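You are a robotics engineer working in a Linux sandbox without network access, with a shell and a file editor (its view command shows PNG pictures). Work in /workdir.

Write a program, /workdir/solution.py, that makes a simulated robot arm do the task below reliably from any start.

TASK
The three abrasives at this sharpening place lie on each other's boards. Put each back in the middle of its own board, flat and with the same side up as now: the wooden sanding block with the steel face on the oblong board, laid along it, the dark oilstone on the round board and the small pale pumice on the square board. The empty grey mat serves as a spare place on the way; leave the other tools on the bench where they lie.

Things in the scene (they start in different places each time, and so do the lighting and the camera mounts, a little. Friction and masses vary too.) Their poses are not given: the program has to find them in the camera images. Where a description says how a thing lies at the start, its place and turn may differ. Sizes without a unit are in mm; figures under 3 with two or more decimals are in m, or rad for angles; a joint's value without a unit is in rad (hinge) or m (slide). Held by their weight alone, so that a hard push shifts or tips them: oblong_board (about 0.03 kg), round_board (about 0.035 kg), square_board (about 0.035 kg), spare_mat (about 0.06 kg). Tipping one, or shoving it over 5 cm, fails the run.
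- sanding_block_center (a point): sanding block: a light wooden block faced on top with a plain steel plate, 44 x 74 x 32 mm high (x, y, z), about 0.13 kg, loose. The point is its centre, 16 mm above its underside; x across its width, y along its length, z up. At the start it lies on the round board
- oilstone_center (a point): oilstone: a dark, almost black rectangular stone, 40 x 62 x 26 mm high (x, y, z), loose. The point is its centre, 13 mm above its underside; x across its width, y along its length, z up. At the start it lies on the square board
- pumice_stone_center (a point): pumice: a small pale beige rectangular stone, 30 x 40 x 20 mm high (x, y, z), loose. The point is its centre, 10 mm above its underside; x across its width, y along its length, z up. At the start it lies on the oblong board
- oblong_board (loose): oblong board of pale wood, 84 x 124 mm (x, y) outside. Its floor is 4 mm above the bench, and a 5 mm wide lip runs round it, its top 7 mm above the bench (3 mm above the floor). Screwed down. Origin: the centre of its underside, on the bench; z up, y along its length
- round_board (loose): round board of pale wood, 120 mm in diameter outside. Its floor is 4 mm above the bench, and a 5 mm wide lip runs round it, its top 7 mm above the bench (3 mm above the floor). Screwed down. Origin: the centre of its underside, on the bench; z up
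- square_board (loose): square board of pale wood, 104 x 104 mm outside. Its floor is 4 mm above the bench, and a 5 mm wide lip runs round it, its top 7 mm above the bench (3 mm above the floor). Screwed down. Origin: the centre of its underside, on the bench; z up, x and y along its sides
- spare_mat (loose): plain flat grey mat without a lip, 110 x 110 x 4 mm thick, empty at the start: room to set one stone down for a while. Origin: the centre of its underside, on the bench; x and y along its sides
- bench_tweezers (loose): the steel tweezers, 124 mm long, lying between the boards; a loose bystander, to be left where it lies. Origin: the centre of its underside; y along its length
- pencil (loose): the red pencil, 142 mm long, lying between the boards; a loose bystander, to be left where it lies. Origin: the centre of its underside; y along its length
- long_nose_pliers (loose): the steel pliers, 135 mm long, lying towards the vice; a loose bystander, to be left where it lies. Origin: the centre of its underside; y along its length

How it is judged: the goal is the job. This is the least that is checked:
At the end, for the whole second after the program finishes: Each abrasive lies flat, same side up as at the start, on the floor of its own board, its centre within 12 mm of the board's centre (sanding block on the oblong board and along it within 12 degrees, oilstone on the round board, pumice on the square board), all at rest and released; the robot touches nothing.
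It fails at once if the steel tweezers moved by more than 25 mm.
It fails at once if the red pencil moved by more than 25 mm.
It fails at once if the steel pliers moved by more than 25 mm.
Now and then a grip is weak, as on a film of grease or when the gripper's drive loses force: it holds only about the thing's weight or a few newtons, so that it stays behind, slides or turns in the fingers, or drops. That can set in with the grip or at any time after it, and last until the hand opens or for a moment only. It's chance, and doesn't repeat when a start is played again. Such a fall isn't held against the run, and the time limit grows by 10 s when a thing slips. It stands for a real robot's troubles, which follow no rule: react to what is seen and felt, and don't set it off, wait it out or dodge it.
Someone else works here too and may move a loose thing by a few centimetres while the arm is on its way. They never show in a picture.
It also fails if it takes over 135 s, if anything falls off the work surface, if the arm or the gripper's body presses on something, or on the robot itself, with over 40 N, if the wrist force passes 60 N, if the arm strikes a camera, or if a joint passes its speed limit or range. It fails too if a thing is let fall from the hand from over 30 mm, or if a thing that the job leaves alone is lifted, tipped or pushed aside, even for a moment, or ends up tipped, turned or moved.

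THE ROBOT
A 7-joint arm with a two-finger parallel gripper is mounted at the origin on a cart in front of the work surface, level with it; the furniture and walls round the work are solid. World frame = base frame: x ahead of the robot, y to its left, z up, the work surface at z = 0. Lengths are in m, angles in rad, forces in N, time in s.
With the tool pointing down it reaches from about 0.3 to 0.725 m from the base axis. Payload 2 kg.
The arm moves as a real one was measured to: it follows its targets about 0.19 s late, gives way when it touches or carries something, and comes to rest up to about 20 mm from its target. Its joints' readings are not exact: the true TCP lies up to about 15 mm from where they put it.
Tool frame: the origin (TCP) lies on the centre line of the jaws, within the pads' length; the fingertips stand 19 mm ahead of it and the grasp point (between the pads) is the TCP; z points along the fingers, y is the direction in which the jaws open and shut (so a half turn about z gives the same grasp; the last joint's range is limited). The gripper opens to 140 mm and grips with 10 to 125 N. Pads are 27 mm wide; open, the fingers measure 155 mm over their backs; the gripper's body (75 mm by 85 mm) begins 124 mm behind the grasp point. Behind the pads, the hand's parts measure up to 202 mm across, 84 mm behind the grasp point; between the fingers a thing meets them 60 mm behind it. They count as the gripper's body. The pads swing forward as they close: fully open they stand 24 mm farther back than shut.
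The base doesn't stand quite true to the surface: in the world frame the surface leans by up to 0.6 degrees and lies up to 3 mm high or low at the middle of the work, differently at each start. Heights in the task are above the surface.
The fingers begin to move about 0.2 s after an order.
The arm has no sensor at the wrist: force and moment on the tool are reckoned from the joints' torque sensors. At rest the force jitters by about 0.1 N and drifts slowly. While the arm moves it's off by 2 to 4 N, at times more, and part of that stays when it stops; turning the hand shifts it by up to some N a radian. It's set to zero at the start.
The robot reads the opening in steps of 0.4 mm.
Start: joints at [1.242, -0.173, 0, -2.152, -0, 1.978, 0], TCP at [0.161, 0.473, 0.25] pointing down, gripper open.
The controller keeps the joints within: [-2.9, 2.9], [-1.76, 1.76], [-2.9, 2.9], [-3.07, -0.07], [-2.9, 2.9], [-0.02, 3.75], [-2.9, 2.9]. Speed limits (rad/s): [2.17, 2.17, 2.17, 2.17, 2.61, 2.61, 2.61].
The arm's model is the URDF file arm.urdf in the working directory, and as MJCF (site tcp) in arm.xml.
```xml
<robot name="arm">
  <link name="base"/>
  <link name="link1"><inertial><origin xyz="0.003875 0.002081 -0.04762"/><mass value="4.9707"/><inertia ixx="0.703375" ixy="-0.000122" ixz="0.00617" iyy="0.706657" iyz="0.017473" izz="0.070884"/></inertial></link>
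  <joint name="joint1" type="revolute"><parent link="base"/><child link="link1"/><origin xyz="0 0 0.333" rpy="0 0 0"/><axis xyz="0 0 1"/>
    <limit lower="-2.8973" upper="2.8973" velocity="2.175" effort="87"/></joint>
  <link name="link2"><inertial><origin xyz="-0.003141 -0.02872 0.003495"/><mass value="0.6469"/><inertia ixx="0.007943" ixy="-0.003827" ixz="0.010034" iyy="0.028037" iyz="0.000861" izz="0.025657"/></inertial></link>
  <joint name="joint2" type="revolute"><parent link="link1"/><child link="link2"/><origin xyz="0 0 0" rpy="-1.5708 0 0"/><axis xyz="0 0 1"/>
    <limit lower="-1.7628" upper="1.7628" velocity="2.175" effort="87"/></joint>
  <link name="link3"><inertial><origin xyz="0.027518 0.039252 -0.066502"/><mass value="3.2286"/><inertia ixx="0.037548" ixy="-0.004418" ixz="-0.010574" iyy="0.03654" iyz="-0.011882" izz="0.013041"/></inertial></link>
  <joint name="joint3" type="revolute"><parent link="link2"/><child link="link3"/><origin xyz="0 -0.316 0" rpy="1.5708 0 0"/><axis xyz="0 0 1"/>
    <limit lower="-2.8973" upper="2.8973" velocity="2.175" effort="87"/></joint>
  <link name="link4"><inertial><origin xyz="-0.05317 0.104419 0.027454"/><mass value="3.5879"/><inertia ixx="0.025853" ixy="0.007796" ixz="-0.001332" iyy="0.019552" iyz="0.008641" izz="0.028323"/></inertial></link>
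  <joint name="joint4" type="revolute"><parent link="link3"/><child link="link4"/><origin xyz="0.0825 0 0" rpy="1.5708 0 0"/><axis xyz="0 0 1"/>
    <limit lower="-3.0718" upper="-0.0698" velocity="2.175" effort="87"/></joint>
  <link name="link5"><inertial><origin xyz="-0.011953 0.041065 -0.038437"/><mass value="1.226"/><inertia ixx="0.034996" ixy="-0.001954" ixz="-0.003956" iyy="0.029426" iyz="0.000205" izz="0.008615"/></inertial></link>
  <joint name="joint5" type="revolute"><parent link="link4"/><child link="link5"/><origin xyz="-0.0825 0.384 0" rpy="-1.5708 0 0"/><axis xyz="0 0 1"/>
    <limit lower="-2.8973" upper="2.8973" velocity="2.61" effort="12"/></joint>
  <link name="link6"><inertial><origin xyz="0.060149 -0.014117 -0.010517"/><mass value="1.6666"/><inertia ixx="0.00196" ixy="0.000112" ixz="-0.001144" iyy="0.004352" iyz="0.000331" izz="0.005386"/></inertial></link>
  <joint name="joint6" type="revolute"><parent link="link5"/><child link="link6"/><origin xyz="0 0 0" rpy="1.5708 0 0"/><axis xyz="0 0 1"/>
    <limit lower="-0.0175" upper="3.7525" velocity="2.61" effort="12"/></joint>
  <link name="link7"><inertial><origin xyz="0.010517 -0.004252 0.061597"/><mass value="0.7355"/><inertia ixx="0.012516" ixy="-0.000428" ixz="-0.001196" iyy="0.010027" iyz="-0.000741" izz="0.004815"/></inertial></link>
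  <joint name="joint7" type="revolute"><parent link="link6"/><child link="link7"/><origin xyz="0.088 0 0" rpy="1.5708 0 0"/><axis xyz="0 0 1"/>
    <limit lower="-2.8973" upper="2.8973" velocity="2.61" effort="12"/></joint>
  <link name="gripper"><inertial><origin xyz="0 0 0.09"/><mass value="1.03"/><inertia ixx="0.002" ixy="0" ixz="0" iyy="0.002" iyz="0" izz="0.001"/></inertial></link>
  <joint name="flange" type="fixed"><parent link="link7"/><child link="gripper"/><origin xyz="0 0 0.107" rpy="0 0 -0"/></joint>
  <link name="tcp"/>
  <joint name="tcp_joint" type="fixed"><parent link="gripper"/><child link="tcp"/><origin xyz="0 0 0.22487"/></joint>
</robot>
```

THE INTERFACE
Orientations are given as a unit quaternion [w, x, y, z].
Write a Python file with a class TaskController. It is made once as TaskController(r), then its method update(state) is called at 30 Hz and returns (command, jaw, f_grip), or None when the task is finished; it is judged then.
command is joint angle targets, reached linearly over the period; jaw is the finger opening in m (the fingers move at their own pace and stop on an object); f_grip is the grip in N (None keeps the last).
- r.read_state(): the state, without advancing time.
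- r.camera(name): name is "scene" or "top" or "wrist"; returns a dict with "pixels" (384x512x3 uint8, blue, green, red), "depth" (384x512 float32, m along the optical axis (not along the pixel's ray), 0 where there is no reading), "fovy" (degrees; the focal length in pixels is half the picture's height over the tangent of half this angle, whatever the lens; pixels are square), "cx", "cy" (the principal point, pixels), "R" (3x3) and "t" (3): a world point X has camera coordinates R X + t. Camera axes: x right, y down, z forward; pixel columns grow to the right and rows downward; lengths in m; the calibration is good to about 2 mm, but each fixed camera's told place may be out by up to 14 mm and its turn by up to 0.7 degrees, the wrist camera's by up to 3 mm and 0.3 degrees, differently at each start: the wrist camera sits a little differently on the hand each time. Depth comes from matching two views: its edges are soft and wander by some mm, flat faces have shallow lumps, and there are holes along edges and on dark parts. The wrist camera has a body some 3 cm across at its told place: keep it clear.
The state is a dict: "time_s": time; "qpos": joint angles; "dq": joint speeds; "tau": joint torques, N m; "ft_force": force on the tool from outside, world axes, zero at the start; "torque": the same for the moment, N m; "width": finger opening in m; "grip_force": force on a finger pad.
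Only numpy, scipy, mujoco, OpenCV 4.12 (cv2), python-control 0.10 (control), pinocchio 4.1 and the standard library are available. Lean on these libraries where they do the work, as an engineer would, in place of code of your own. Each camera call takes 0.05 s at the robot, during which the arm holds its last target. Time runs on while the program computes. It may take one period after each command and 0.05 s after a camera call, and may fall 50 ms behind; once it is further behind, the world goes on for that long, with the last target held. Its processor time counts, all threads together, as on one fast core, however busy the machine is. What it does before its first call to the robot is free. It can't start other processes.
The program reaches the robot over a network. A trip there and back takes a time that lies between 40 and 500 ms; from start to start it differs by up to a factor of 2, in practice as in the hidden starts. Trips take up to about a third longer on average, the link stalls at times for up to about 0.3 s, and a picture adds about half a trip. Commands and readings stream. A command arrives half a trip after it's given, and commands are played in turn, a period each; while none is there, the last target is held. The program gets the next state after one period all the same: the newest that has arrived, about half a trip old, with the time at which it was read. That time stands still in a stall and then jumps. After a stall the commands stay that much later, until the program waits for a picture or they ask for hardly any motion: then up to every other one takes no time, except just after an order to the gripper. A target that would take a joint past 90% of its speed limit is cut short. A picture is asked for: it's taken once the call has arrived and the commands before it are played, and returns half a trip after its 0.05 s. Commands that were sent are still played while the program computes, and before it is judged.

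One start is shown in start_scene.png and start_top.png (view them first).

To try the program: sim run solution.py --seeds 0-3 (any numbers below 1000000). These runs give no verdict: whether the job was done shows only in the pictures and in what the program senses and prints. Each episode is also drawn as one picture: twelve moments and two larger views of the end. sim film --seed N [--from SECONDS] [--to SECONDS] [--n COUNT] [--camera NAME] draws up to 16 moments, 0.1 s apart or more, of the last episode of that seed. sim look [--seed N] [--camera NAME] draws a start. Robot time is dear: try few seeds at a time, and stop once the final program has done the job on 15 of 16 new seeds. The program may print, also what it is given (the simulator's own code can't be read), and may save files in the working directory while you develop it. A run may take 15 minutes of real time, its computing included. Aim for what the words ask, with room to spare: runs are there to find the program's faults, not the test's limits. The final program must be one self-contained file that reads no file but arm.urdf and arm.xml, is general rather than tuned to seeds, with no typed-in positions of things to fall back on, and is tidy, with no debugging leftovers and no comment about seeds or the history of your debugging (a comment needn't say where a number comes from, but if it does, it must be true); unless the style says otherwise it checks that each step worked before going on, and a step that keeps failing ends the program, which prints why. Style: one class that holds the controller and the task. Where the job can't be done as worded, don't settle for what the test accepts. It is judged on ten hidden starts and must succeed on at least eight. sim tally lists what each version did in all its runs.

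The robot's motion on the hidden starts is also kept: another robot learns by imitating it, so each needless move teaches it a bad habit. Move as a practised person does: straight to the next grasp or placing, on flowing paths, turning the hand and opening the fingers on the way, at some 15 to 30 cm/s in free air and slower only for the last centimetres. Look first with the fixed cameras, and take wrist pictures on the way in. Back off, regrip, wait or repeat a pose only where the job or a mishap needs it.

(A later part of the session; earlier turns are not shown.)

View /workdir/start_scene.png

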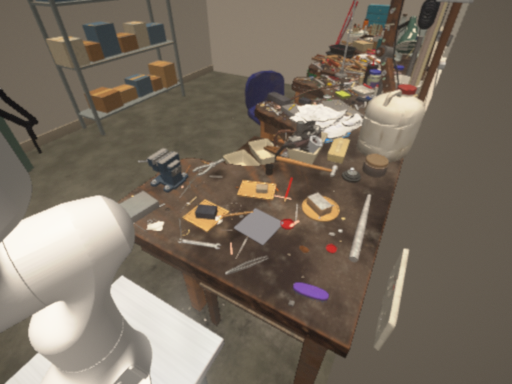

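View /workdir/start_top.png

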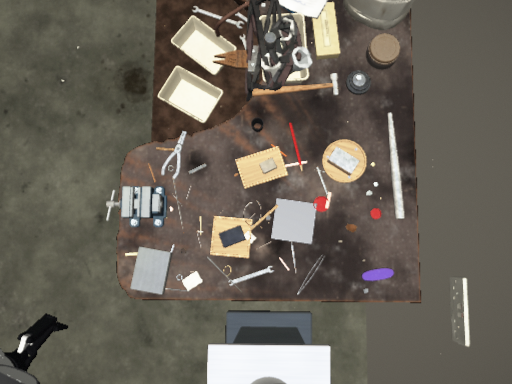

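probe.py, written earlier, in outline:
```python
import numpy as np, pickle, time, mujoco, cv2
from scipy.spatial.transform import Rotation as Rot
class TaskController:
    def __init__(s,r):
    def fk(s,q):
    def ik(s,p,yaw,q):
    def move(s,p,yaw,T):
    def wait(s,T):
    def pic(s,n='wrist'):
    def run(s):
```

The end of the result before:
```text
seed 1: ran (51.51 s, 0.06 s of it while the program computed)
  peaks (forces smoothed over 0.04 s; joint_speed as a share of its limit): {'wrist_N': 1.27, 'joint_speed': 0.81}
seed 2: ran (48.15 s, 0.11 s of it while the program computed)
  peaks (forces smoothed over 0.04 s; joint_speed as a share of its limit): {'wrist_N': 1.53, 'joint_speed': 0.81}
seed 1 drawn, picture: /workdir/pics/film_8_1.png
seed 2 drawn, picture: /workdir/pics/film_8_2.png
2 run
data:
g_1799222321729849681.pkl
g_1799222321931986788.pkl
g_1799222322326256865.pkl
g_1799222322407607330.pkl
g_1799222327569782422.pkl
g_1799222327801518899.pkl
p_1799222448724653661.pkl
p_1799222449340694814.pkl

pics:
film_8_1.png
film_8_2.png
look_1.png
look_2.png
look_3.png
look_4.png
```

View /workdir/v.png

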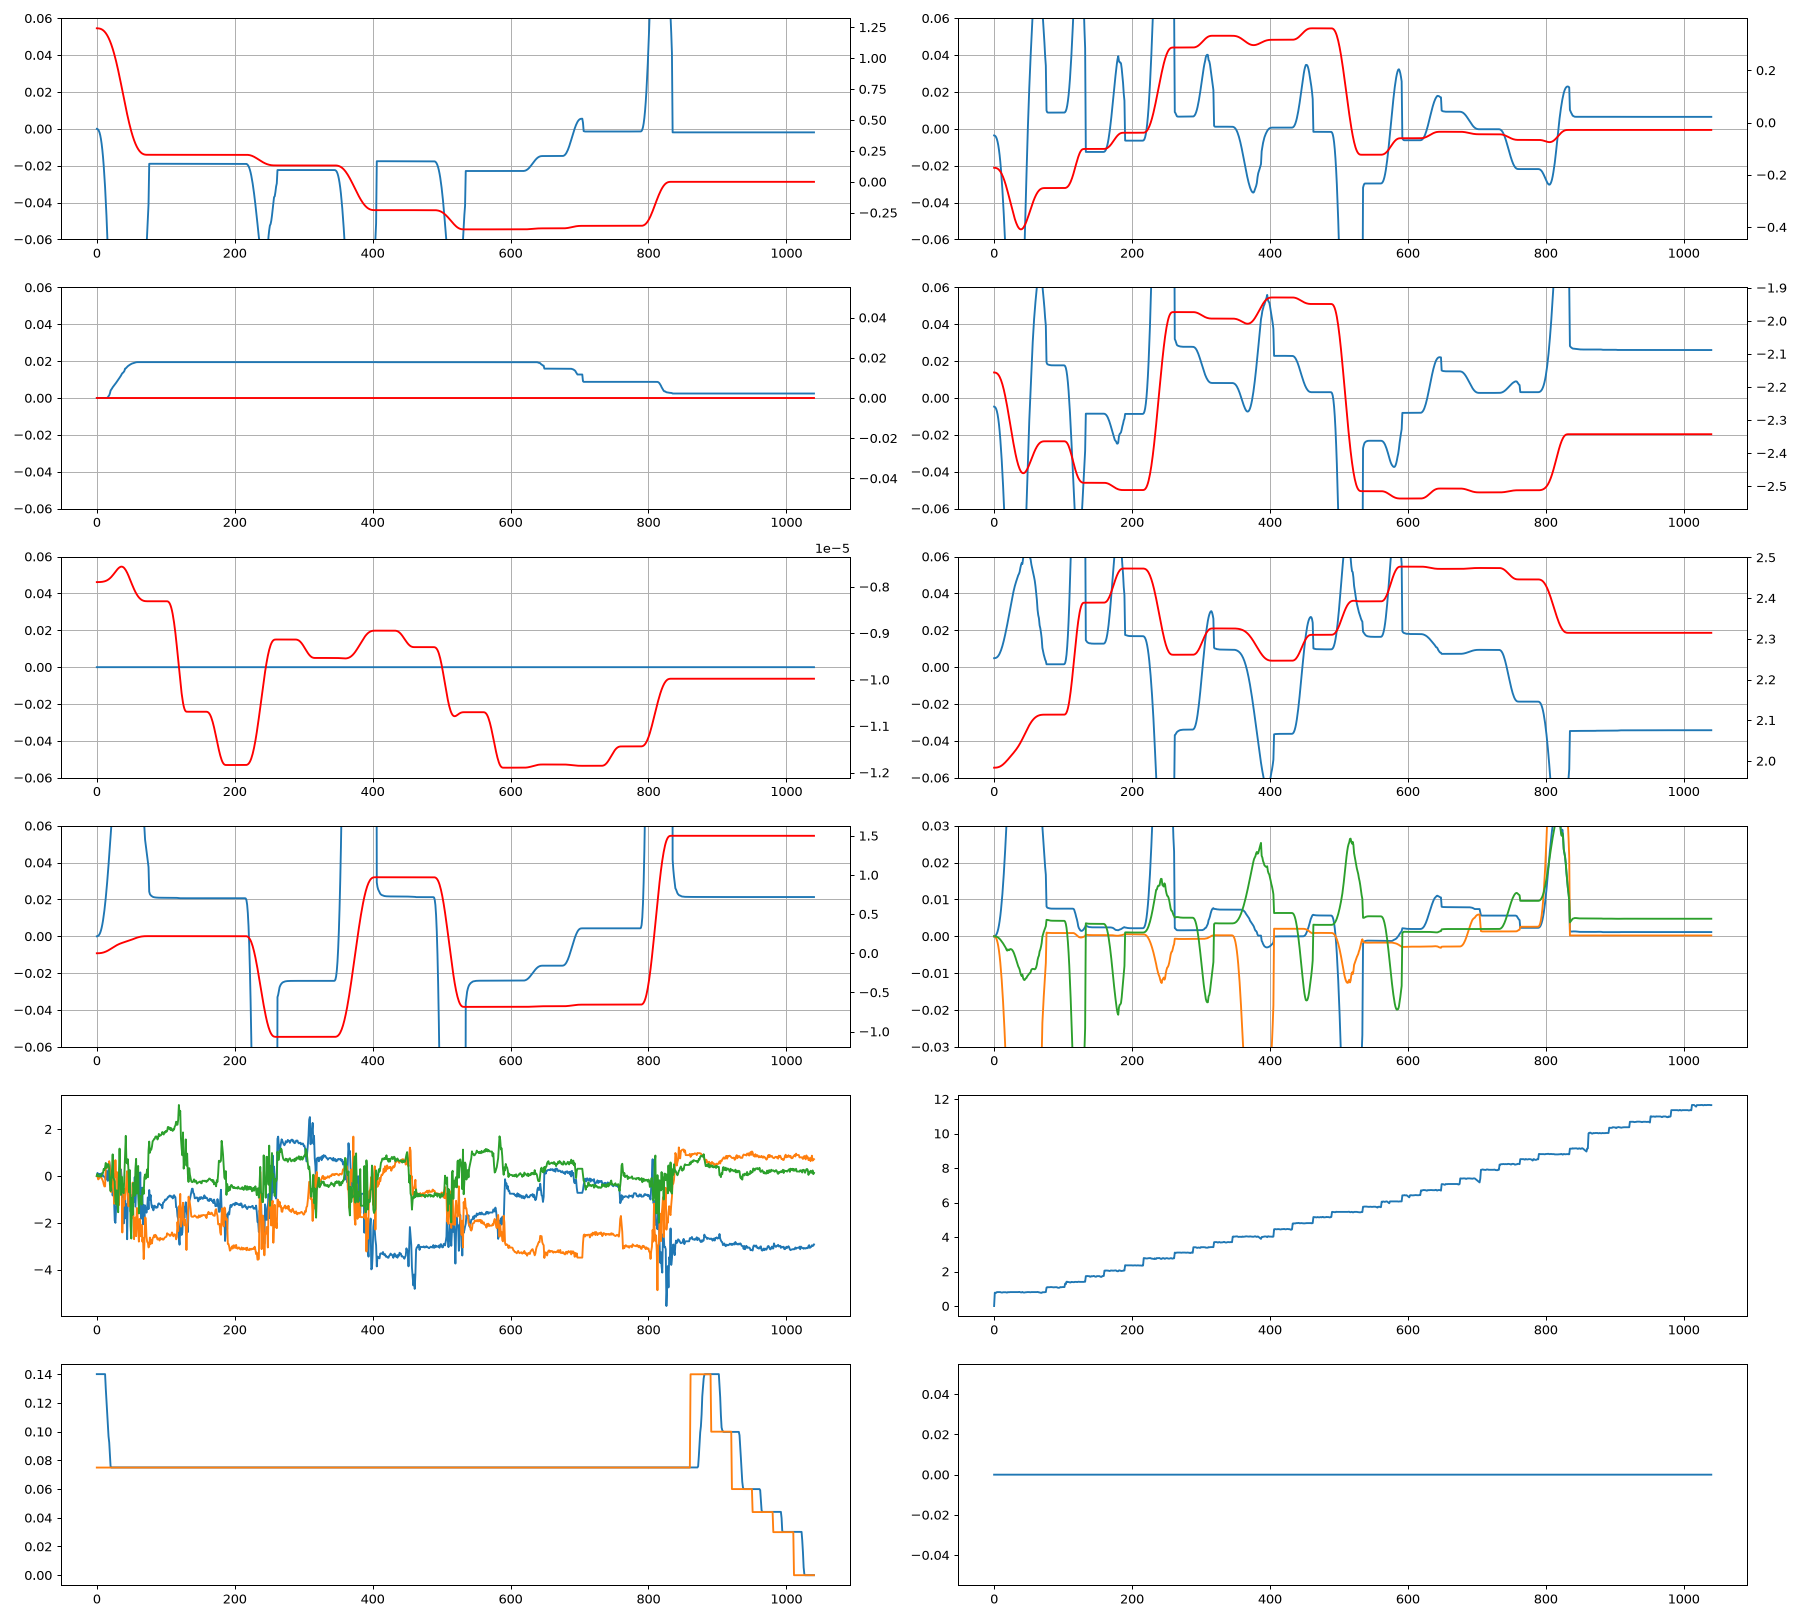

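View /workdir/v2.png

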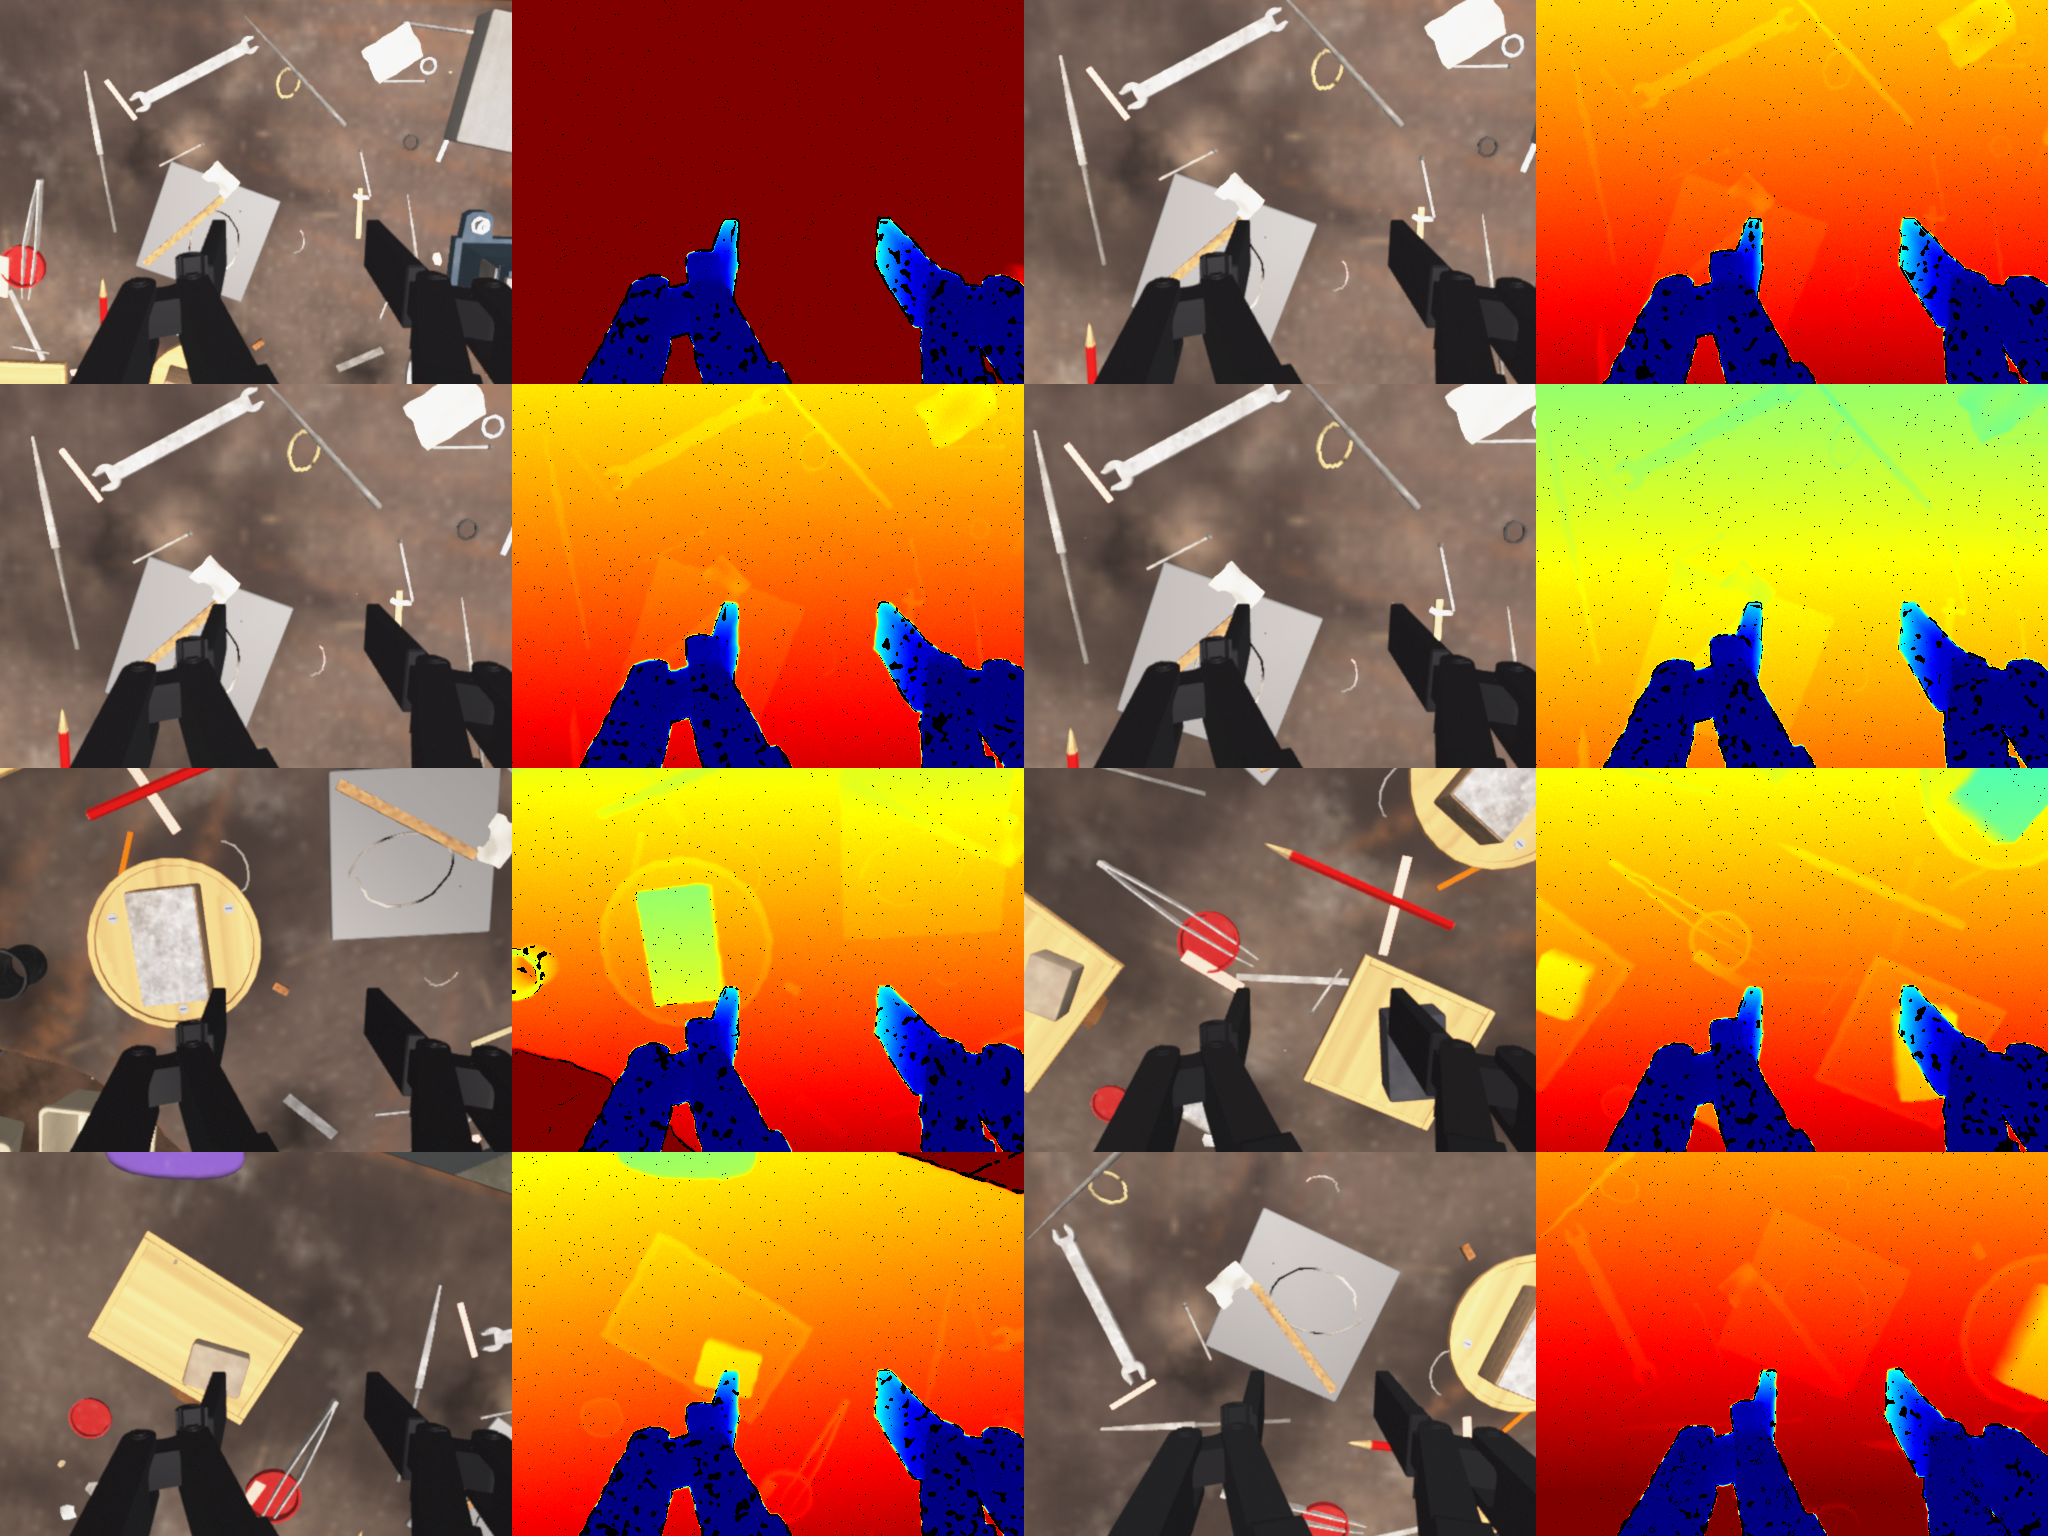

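```bash
cd /workdir; cat > a2.py <<'E'
import pickle,glob,numpy as np,mujoco,cv2,matplotlib.pyplot as plt
from probe import TaskController as T
np.set_printoptions(precision=4,suppress=True,linewidth=170)
t=T(None)
Kq=np.diag([40,30,50,25,35,25,10.]);Dq=np.diag([4,6,5,5,3,2,1.]);Dx=np.diag([37,37,37,2,2,2.])
fig,a=plt.subplots(7,2,figsize=(20,20))
for col,fn in enumerate(sorted(glob.glob('data/p_*'))):
    log,pics=pickle.load(open(fn,'rb'))
    ts=np.array([l[0]['time_s'] for l in log]);q=np.array([l[0]['qpos'] for l in log]);qd=np.array([l[1] for l in log]);dq=np.array([l[0]['dq'] for l in log])
    print(np.diff(ts)[70:110])
    for kx in (400,750):
      Kx=np.diag([kx]*3+[15]*3); print(kx)
      for k,n,c,st in pics[4:30:2]:
        J=t.fk(q[k-1])[2]; print((Kq+J.T@Kx@J)@(qd[k-1]-q[k-1]))
    for k,n,c,st in pics[2:12]:
        p,R,_=t.fk(st['qpos']); C=-c['R'].T@c['t']; print(k,ts[k-1],ts[k],st['time_s'],R.T@(C-p),(c['R']@R)[2])
    Kx=np.diag([400]*3+[15]*3); sh=[6,5][col]
    F=[]
    for k in range(sh,len(q)):
        J=t.fk(q[k])[2]; F.append((Kq+J.T@Kx@J)@(qd[k-sh]-q[k])-(Dq+J.T@Dx@J)@dq[k]-(log[k][0]['tau']-(lambda:(mujoco.mj_forward(t.m,t.d),t.d.qfrc_bias)[1])())*0)
    F=np.array(F)
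    for j in range(7): a[j,col].plot(dq[sh:,j],F[:,j],'.');a[j,col].set_ylim(-4,4);a[j,col].grid()
plt.tight_layout();plt.savefig('v.png',dpi=80)
E
python3 a2.py
```

View /workdir/v.png

View /workdir/pics/film_8_1.png

```text
[0.0334 0.0333 0.0333 0.0417 0.0333 0.2917 0.0583 0.0334 0.0333 0.0333 0.0334 0.0416 0.0334 0.025  0.0333 0.025  0.0333 0.0417 0.0333 0.0334 0.0333 0.0083 0.025  0.0334
 0.0416 0.0667 0.025  0.0333 0.0417 0.0333 0.0334 0.0333 0.2333 0.     0.175  0.0334 0.0166 0.0334 0.025  0.0166]
400
[-1.2255 -1.074   0.5597  2.7742  0.0207  1.3462  0.5265]
[-1.0893 -1.4777  0.6487  1.1348  0.1935  1.01    0.5102]
[-1.0437 -0.8351  0.6883  0.6868  0.2341  0.9752  0.5093]
[-0.8057 -0.9588  1.0481  1.7029 -0.2166 -0.6432 -0.549 ]
[-0.7429 -1.796   1.1142  2.5727 -0.1873  1.5579 -0.5465]
[-0.5143 -1.2738  1.2325  1.3777  0.427  -0.9362  0.5288]
[-0.4662 -1.5755  1.3009  1.9352  0.4483  1.2631  0.5211]
[-0.9506 -2.1837  0.9558  0.5453 -0.36    0.8724 -0.5486]
[-0.9348 -0.9425  0.963   0.9002 -0.3502  1.1174 -0.5486]
[-0.2821 -1.1558  1.1047  2.8146 -0.1918  1.5507 -0.4153]
[ 0.569  -1.0599  1.05    1.6796  0.1392  1.1264 -0.001 ]
[ 0.5882 -2.655   1.0691  1.9864  0.1457  0.1381 -0.0012]
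[-0.3437 -0.6459 -0.1457  1.5248  0.2346 -0.7401  0.5268]
750
[-1.3569 -2.1087  0.4475  4.675  -0.0458  2.3508  0.5265]
[-1.1134 -2.2222  0.6269  2.0934  0.1852  1.3947  0.5102]
[-1.0287 -1.2062  0.7031  1.285   0.2388  1.2687  0.5093]
[-0.997  -2.1396  0.8367  2.7534 -0.2789 -0.2968 -0.549 ]
[-0.8771 -3.1828  0.9583  4.431  -0.2314  2.4978 -0.5465]
[-0.0758 -2.5873  1.6936  2.2677  0.5623 -0.7792  0.5288]
[ 0.0108 -2.7204  1.8121  3.3716  0.5933  1.9692  0.5211]
[-1.2509 -3.0146  0.673   1.2289 -0.4698  0.9752 -0.5486]
[-1.2214 -1.393   0.6863  1.6532 -0.4398  1.4907 -0.5486]
[-0.2364 -2.2483  1.1499  4.7981 -0.1775  2.5871 -0.4153]
[ 1.0788 -1.8189  1.5463  2.9261  0.2957  1.7437 -0.001 ]
[ 1.1145 -4.3223  1.5821  3.5727  0.3062  0.5852 -0.0012]
[-0.3033 -1.5764 -0.1059  2.4774  0.2487 -0.4379  0.5268]
0 46.3167 0.0 0.8 [-0.0739  0.0199 -0.2045] [ 0.224  -0.0015  0.9746]
75 3.275 3.3083 3.575 [-0.076   0.019  -0.2048] [ 0.2248 -0.0036  0.9744]
102 4.4667 4.5 4.7333 [-0.0739  0.0199 -0.2045] [ 0.224  -0.0015  0.9746]
132 5.775 5.8083 6.1333 [-0.0747  0.02   -0.2094] [ 0.2253 -0.002   0.9743]
159 7.0083 7.0417 7.35 [-0.0739  0.0199 -0.2045] [ 0.224  -0.0015  0.9746]
189 8.325 8.3583 8.6667 [-0.0742  0.0199 -0.2064] [ 0.2247 -0.0018  0.9744]
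216 9.5083 9.55 9.9833 [-0.0739  0.0199 -0.2045] [ 0.224  -0.0015  0.9746]
261 11.4333 11.4667 11.8 [-0.0761  0.0143 -0.2048] [0.2249 0.0052 0.9744]
288 12.6667 12.6833 13.0167 [-0.0739  0.0199 -0.2045] [ 0.224  -0.0015  0.9746]
318 13.9833 14.0167 14.2833 [-0.0741  0.0197 -0.2069] [ 0.2245 -0.0009  0.9745]
[0.0334 0.05   0.0333 0.0333 0.0334 0.3916 0.025  0.0334 0.0583 0.0333 0.0334 0.0333 0.0333 0.0417 0.0333 0.0334 0.0333 0.0333 0.025  0.025  0.0334 0.05   0.0333 0.0333
 0.0084 0.0333 0.0333 0.0334 0.0333 0.0333 0.0417 0.0333 0.4417 0.025  0.025  0.0333 0.0417 0.0333 0.0334 0.0333]
400
[-1.2269 -1.0778  0.5703  2.7756  0.0214  1.3459  0.5264]
[-1.0908 -1.4784  0.6595  1.1574  0.1942  1.0153  0.5104]
[-1.0446 -0.8174  0.6996  0.6659  0.2349  0.9718  0.5093]
[-0.7901 -0.9678  1.075   1.7034 -0.2111 -0.644  -0.549 ]
[-0.7283 -1.7866  1.1406  2.562  -0.182   1.5563 -0.5464]
[-0.6111 -1.295   1.1659  1.3772  0.4078 -0.9405  0.5287]
[-0.5622 -1.5728  1.2346  1.921   0.4304  1.2586  0.5213]
[-0.9663 -2.1869  0.9594  0.5437 -0.3617  0.8712 -0.5485]
[-0.95   -0.9497  0.967   0.9037 -0.3517  1.1174 -0.5486]
[-0.2985 -1.1541  1.1076  2.8142 -0.1935  1.5484 -0.4153]
[ 0.5553 -1.0581  1.053   1.679   0.1378  1.1238 -0.0011]
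[ 0.5736 -2.6545  1.0713  1.9877  0.1443  0.1365 -0.0012]
[-0.324  -0.6464 -0.131   1.5266  0.2384 -0.7393  0.5263]
750
[-1.356  -2.1143  0.4602  4.6777 -0.0439  2.3504  0.5264]
[-1.1125 -2.2298  0.6401  2.1303  0.1868  1.408   0.5104]
[-1.0267 -1.1753  0.7173  1.2488  0.2405  1.2596  0.5093]
[-0.9664 -2.1535  0.8794  2.7556 -0.2687 -0.2984 -0.549 ]
[-0.8481 -3.1655  1.0003  4.4126 -0.2216  2.4933 -0.5464]
[-0.2324 -2.6201  1.5629  2.2701  0.5243 -0.7863  0.5287]
[-0.1438 -2.7128  1.6818  3.3487  0.5573  1.9596  0.5213]
[-1.2714 -3.0187  0.6721  1.2266 -0.4732  0.973  -0.5485]
[-1.2411 -1.4042  0.6859  1.66   -0.4427  1.4912 -0.5486]
[-0.258  -2.2462  1.1477  4.7971 -0.1809  2.5844 -0.4153]
[ 1.0608 -1.8167  1.5452  2.9247  0.293   1.7407 -0.0011]
[ 1.0952 -4.3223  1.5797  3.5746  0.3032  0.5839 -0.0012]
[-0.2719 -1.5776 -0.0797  2.4805  0.2566 -0.4364  0.5263]
0 49.6083 0.0 0.9833 [-0.0739  0.0199 -0.2045] [ 0.224  -0.0015  0.9746]
75 3.5083 3.5417 3.9167 [-0.0763  0.0191 -0.2048] [ 0.2249 -0.004   0.9744]
102 4.775 4.8083 5.2167 [-0.0739  0.0199 -0.2045] [ 0.224  -0.0015  0.9746]
132 6.175 6.1833 6.65 [-0.0748  0.02   -0.2112] [ 0.2262 -0.0023  0.9741]
159 7.525 7.5583 7.9417 [-0.0739  0.0199 -0.2045] [ 0.224  -0.0015  0.9746]
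189 8.925 8.9583 9.3667 [-0.0741  0.0199 -0.2056] [ 0.2243 -0.0016  0.9745]
216 10.2667 10.3 10.725 [-0.0739  0.0199 -0.2045] [ 0.224  -0.0015  0.9746]
261 12.1833 12.2167 12.6333 [-0.0762  0.0143 -0.2048] [0.225  0.0054 0.9744]
288 13.525 13.5583 13.9083 [-0.0739  0.0199 -0.2045] [ 0.224  -0.0015  0.9746]
318 14.925 14.95 15.3417 [-0.0741  0.0197 -0.2066] [ 0.2244 -0.001   0.9745]
```

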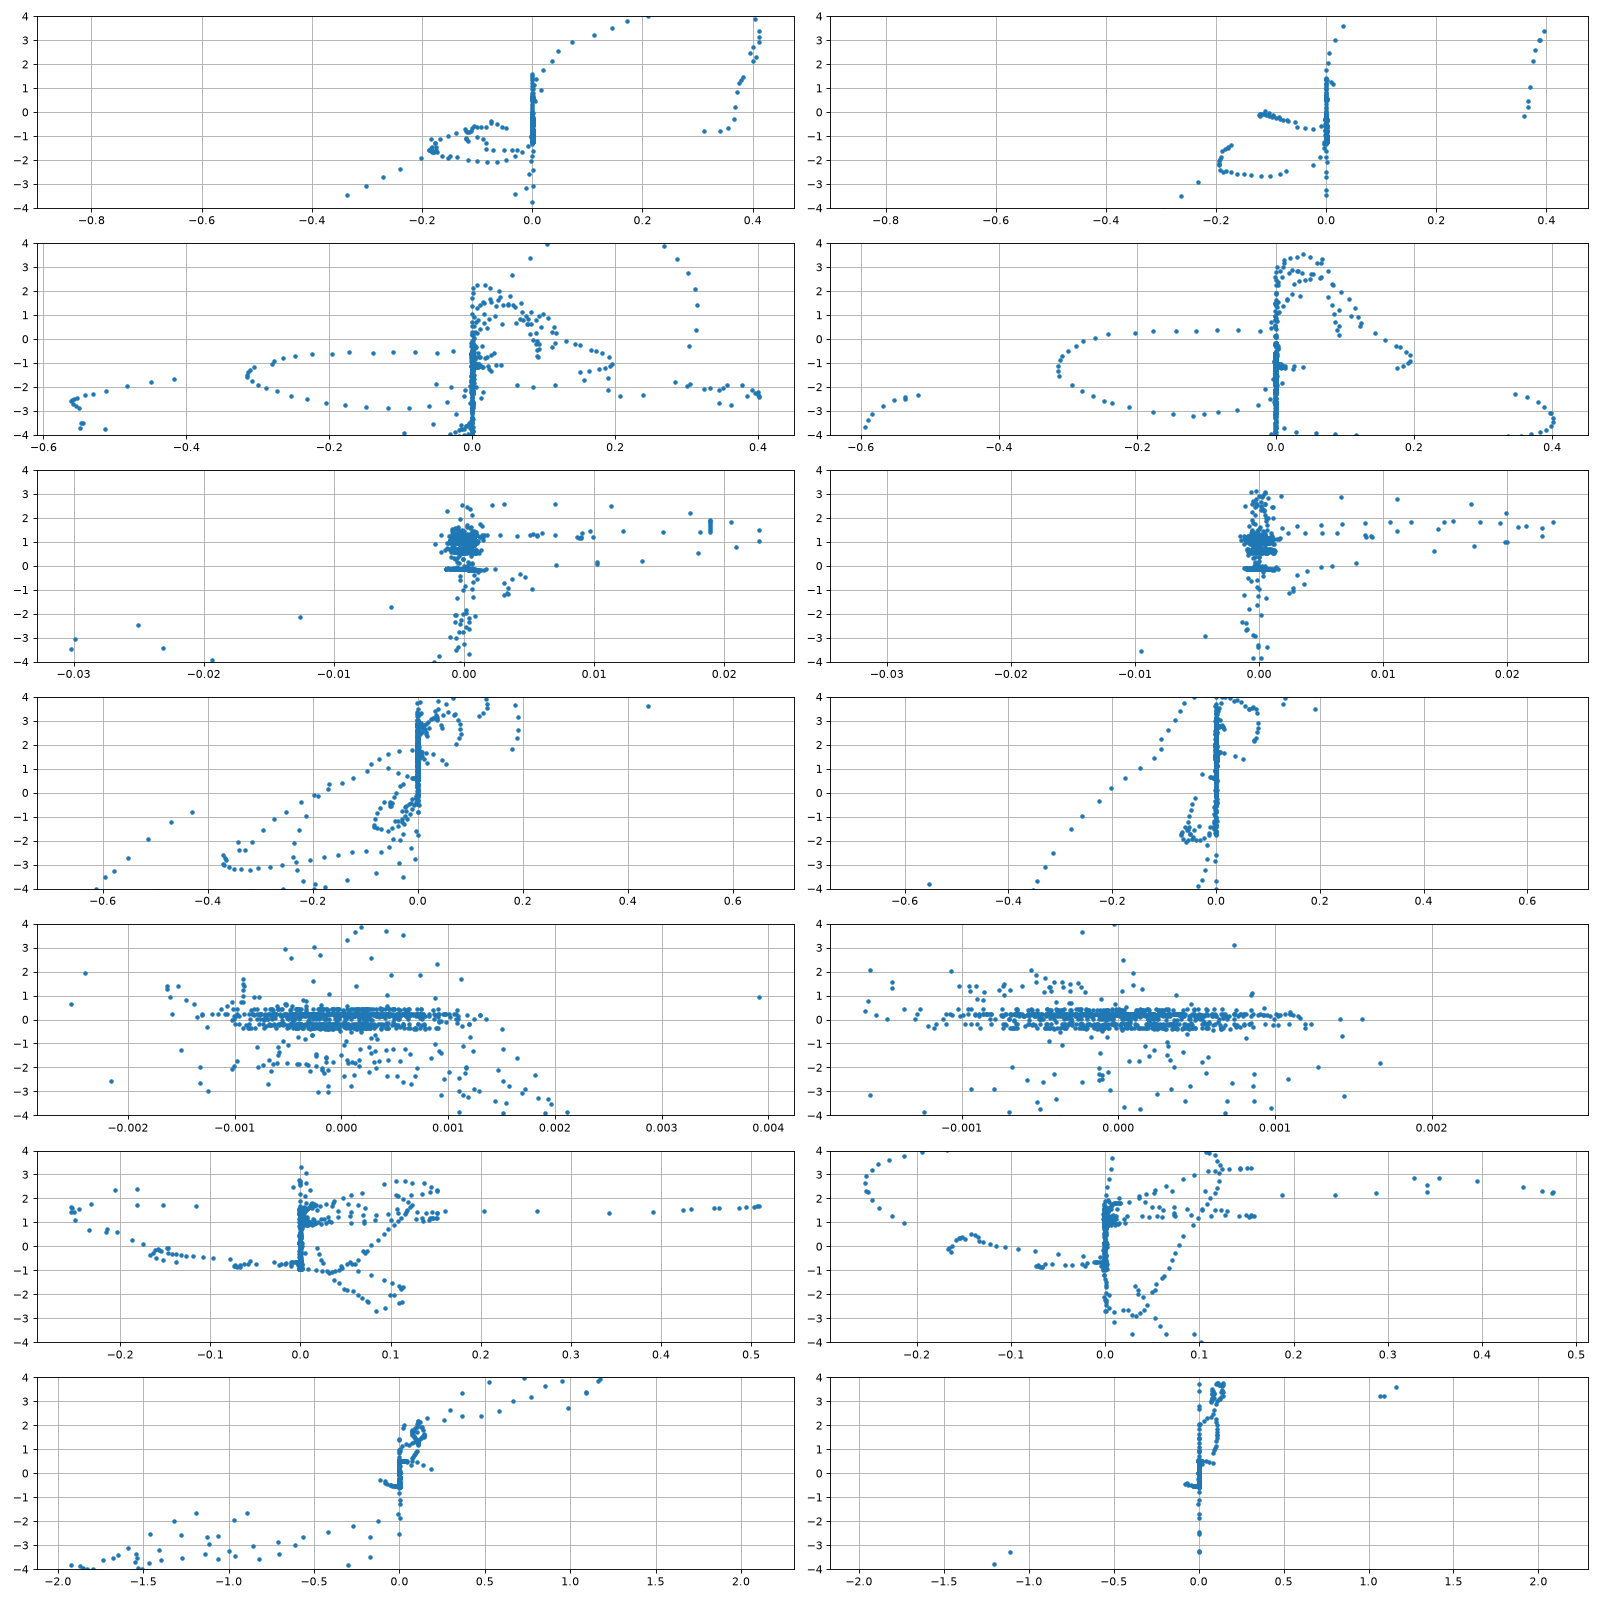

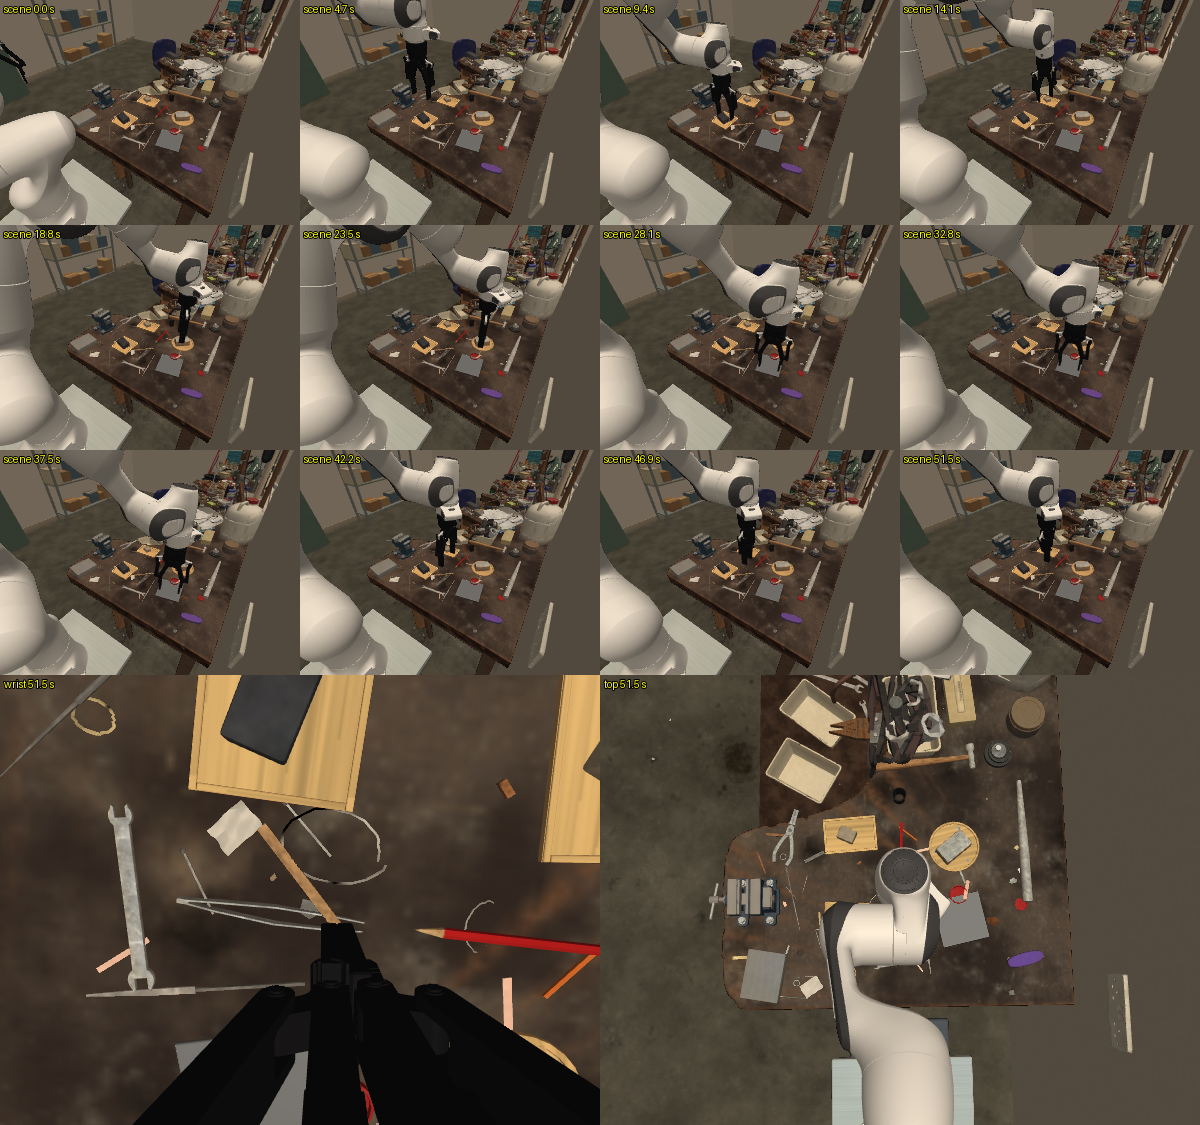

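```bash
cd /workdir; cat > fit.py <<'E'
import pickle,glob,numpy as np,mujoco,matplotlib.pyplot as plt
from scipy.optimize import least_squares
from probe import TaskController as T
np.set_printoptions(precision=3,suppress=True,linewidth=170)
t=T(None); dt=1/120; N=400
segs=[]
for fn in sorted(glob.glob('data/p_*')):
    log,pics=pickle.load(open(fn,'rb'))
    ks=sorted(set(p[0] for p in pics))
    for i in range(0,26,2):
        a,b,c=ks[i],ks[i+1],ks[i+2]
        ts=np.array([l[0]['time_s'] for l in log[a+1:c]]);q=np.array([l[0]['qpos'] for l in log[a+1:c]]);qd=np.array([l[1] for l in log[max(a-1,0):b]])
        t0=ts[0]-1/30; ts=ts-t0; g=np.arange(N)*dt
        ts,ii=np.unique(ts,return_index=True); q=q[ii]
        Q=np.array([np.interp(g,ts,q[:,j]) for j in range(7)]).T; V=np.gradient(Q,dt,axis=0)
        M=np.zeros((N,7,7));J=np.zeros((N,6,7));C=np.zeros((N,7));G=np.zeros((N,7))
        for n in range(N):
            J[n]=t.fk(Q[n])[2]; t.d.qvel[:]=0; mujoco.mj_forward(t.m,t.d); G[n]=t.d.qfrc_bias; t.d.qvel[:]=V[n]; mujoco.mj_forward(t.m,t.d); C[n]=t.d.qfrc_bias-G[n]
            for j in range(7):
                o=np.zeros(7); mujoco.mj_mulM(t.m,t.d,o,np.eye(7)[j]); M[n,j]=o
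        segs.append((Q,qd,M,J,C,G))
S=len(segs); Q,M,J,C,G=[np.array([s[i] for s in segs]) for i in (0,2,3,4,5)]
def sim(p):
    Kq,Dq,Fc,b=p[:28].reshape(4,7); kx,kr,dx,dr,mass,off=p[28:34]; de=p[34:]
    g=np.arange(N)*dt
    U=np.array([[np.interp(g-de[i],np.arange(len(s[1]))/30,s[1][:,j]) for j in range(7)] for i,s in enumerate(segs)]).transpose(0,2,1)
    Jf=J.copy(); 
    Jf[:,:,:3]+=np.cross(J[:,:,3:].transpose(0,1,3,2),np.array([0,0,off])).transpose(0,1,3,2)
    JT=Jf.transpose(0,1,3,2)
    K=np.diag(Kq)+JT@(np.array([kx]*3+[kr]*3)[:,None]*Jf); D=np.diag(Dq)+JT@(np.array([dx]*3+[dr]*3)[:,None]*Jf)
    A=M+dt*D; ex=-C-b-9.81*mass*J[:,:,2]
    q=Q[:,0].copy();v=np.zeros((S,7));o=np.zeros_like(Q)
    for n in range(N):
        o[:,n]=q
        r=np.einsum('sij,sj->si',M[:,n],v)+dt*(np.einsum('sij,sj->si',K[:,n],U[:,n]-q)+ex[:,n]); a=A[:,n]
        for it in range(4):
            for j in range(7):
                x=r[:,j]-(a[:,j]*v).sum(1)+a[:,j,j]*v[:,j]; v[:,j]=(x-np.clip(x,-dt*Fc[j],dt*Fc[j]))/a[:,j,j]
        q=q+dt*v
    return o
p0=np.r_[40,30,50,25,35,25,10, 4,6,5,5,3,2,1, 1,1,1,1,.6,1,.53, 0,-1,0,1,0,0,0, 400,15,37,2,0,0.1,[.2]*S]
sc=np.r_[p0[:14]*.3,[1]*14,200,5,15,1,.3,.2,[.2]*S]
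W=np.ones((N,1));W[-40:]=3
def res(p): return np.r_[((sim(p)-Q)*W*np.array([1,1,1,1,1,.6,.3]))[:,::4].ravel()*1000,(p-p0)/sc*3]
from multiprocessing import Pool
pool=Pool(4)
def jac(p):
    ps=[p+np.eye(len(p))[i]*sc[i]*3e-3 for i in range(34)]; pp=p.copy(); pp[34:]+=1e-3
    R=pool.map(res,[p]+ps+[pp]); Jm=np.zeros((len(R[0]),len(p)))
    for i in range(34): Jm[:,i]=(R[i+1]-R[0])/(sc[i]*3e-3)
    d=(R[-1]-R[0])/1e-3; L=N//4*7
    for i in range(S): Jm[i*L:(i+1)*L,34+i]=d[i*L:(i+1)*L]; Jm[S*L+34+i,34+i]=3/sc[34+i]
    return Jm
r=least_squares(res,p0,jac,x_scale=sc,loss='soft_l1',f_scale=1,max_nfev=35)
p=r.x; print(p[:28].reshape(4,7),p[28:34],p[34:]); o=sim(p); print('rest err',(o-Q)[:,-1].std(0)*1000,(o-Q).std((0,1))*1000)
np.save('fit.npy',p)
E
OMP_NUM_THREADS=1 timeout 1500 python3 fit.py
```

```text
[[28.38  24.256 31.245 15.739 35.    20.147 19.78 ]
 [ 4.732  6.098  5.958  4.486  3.     2.917  3.364]
 [ 0.673  0.81   0.451  0.634  0.6    0.556  0.649]
 [-0.278 -0.15   0.274 -0.225  0.    -0.22  -0.032]] [274.536  10.104  36.995   1.931   0.196   0.227] [0.273 0.309 0.205 0.206 0.247 0.242 0.256 0.199 0.327 0.248 0.238 0.262 0.241 0.385 0.295 0.28  0.292 0.359 0.29  0.326 0.303 0.38  0.301 0.345 0.327 0.319]
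rest err [0.559 0.517 0.073 0.401 0.003 1.029 0.199] [ 2.952  2.632  0.276  2.882  0.002  2.341 17.929]
```

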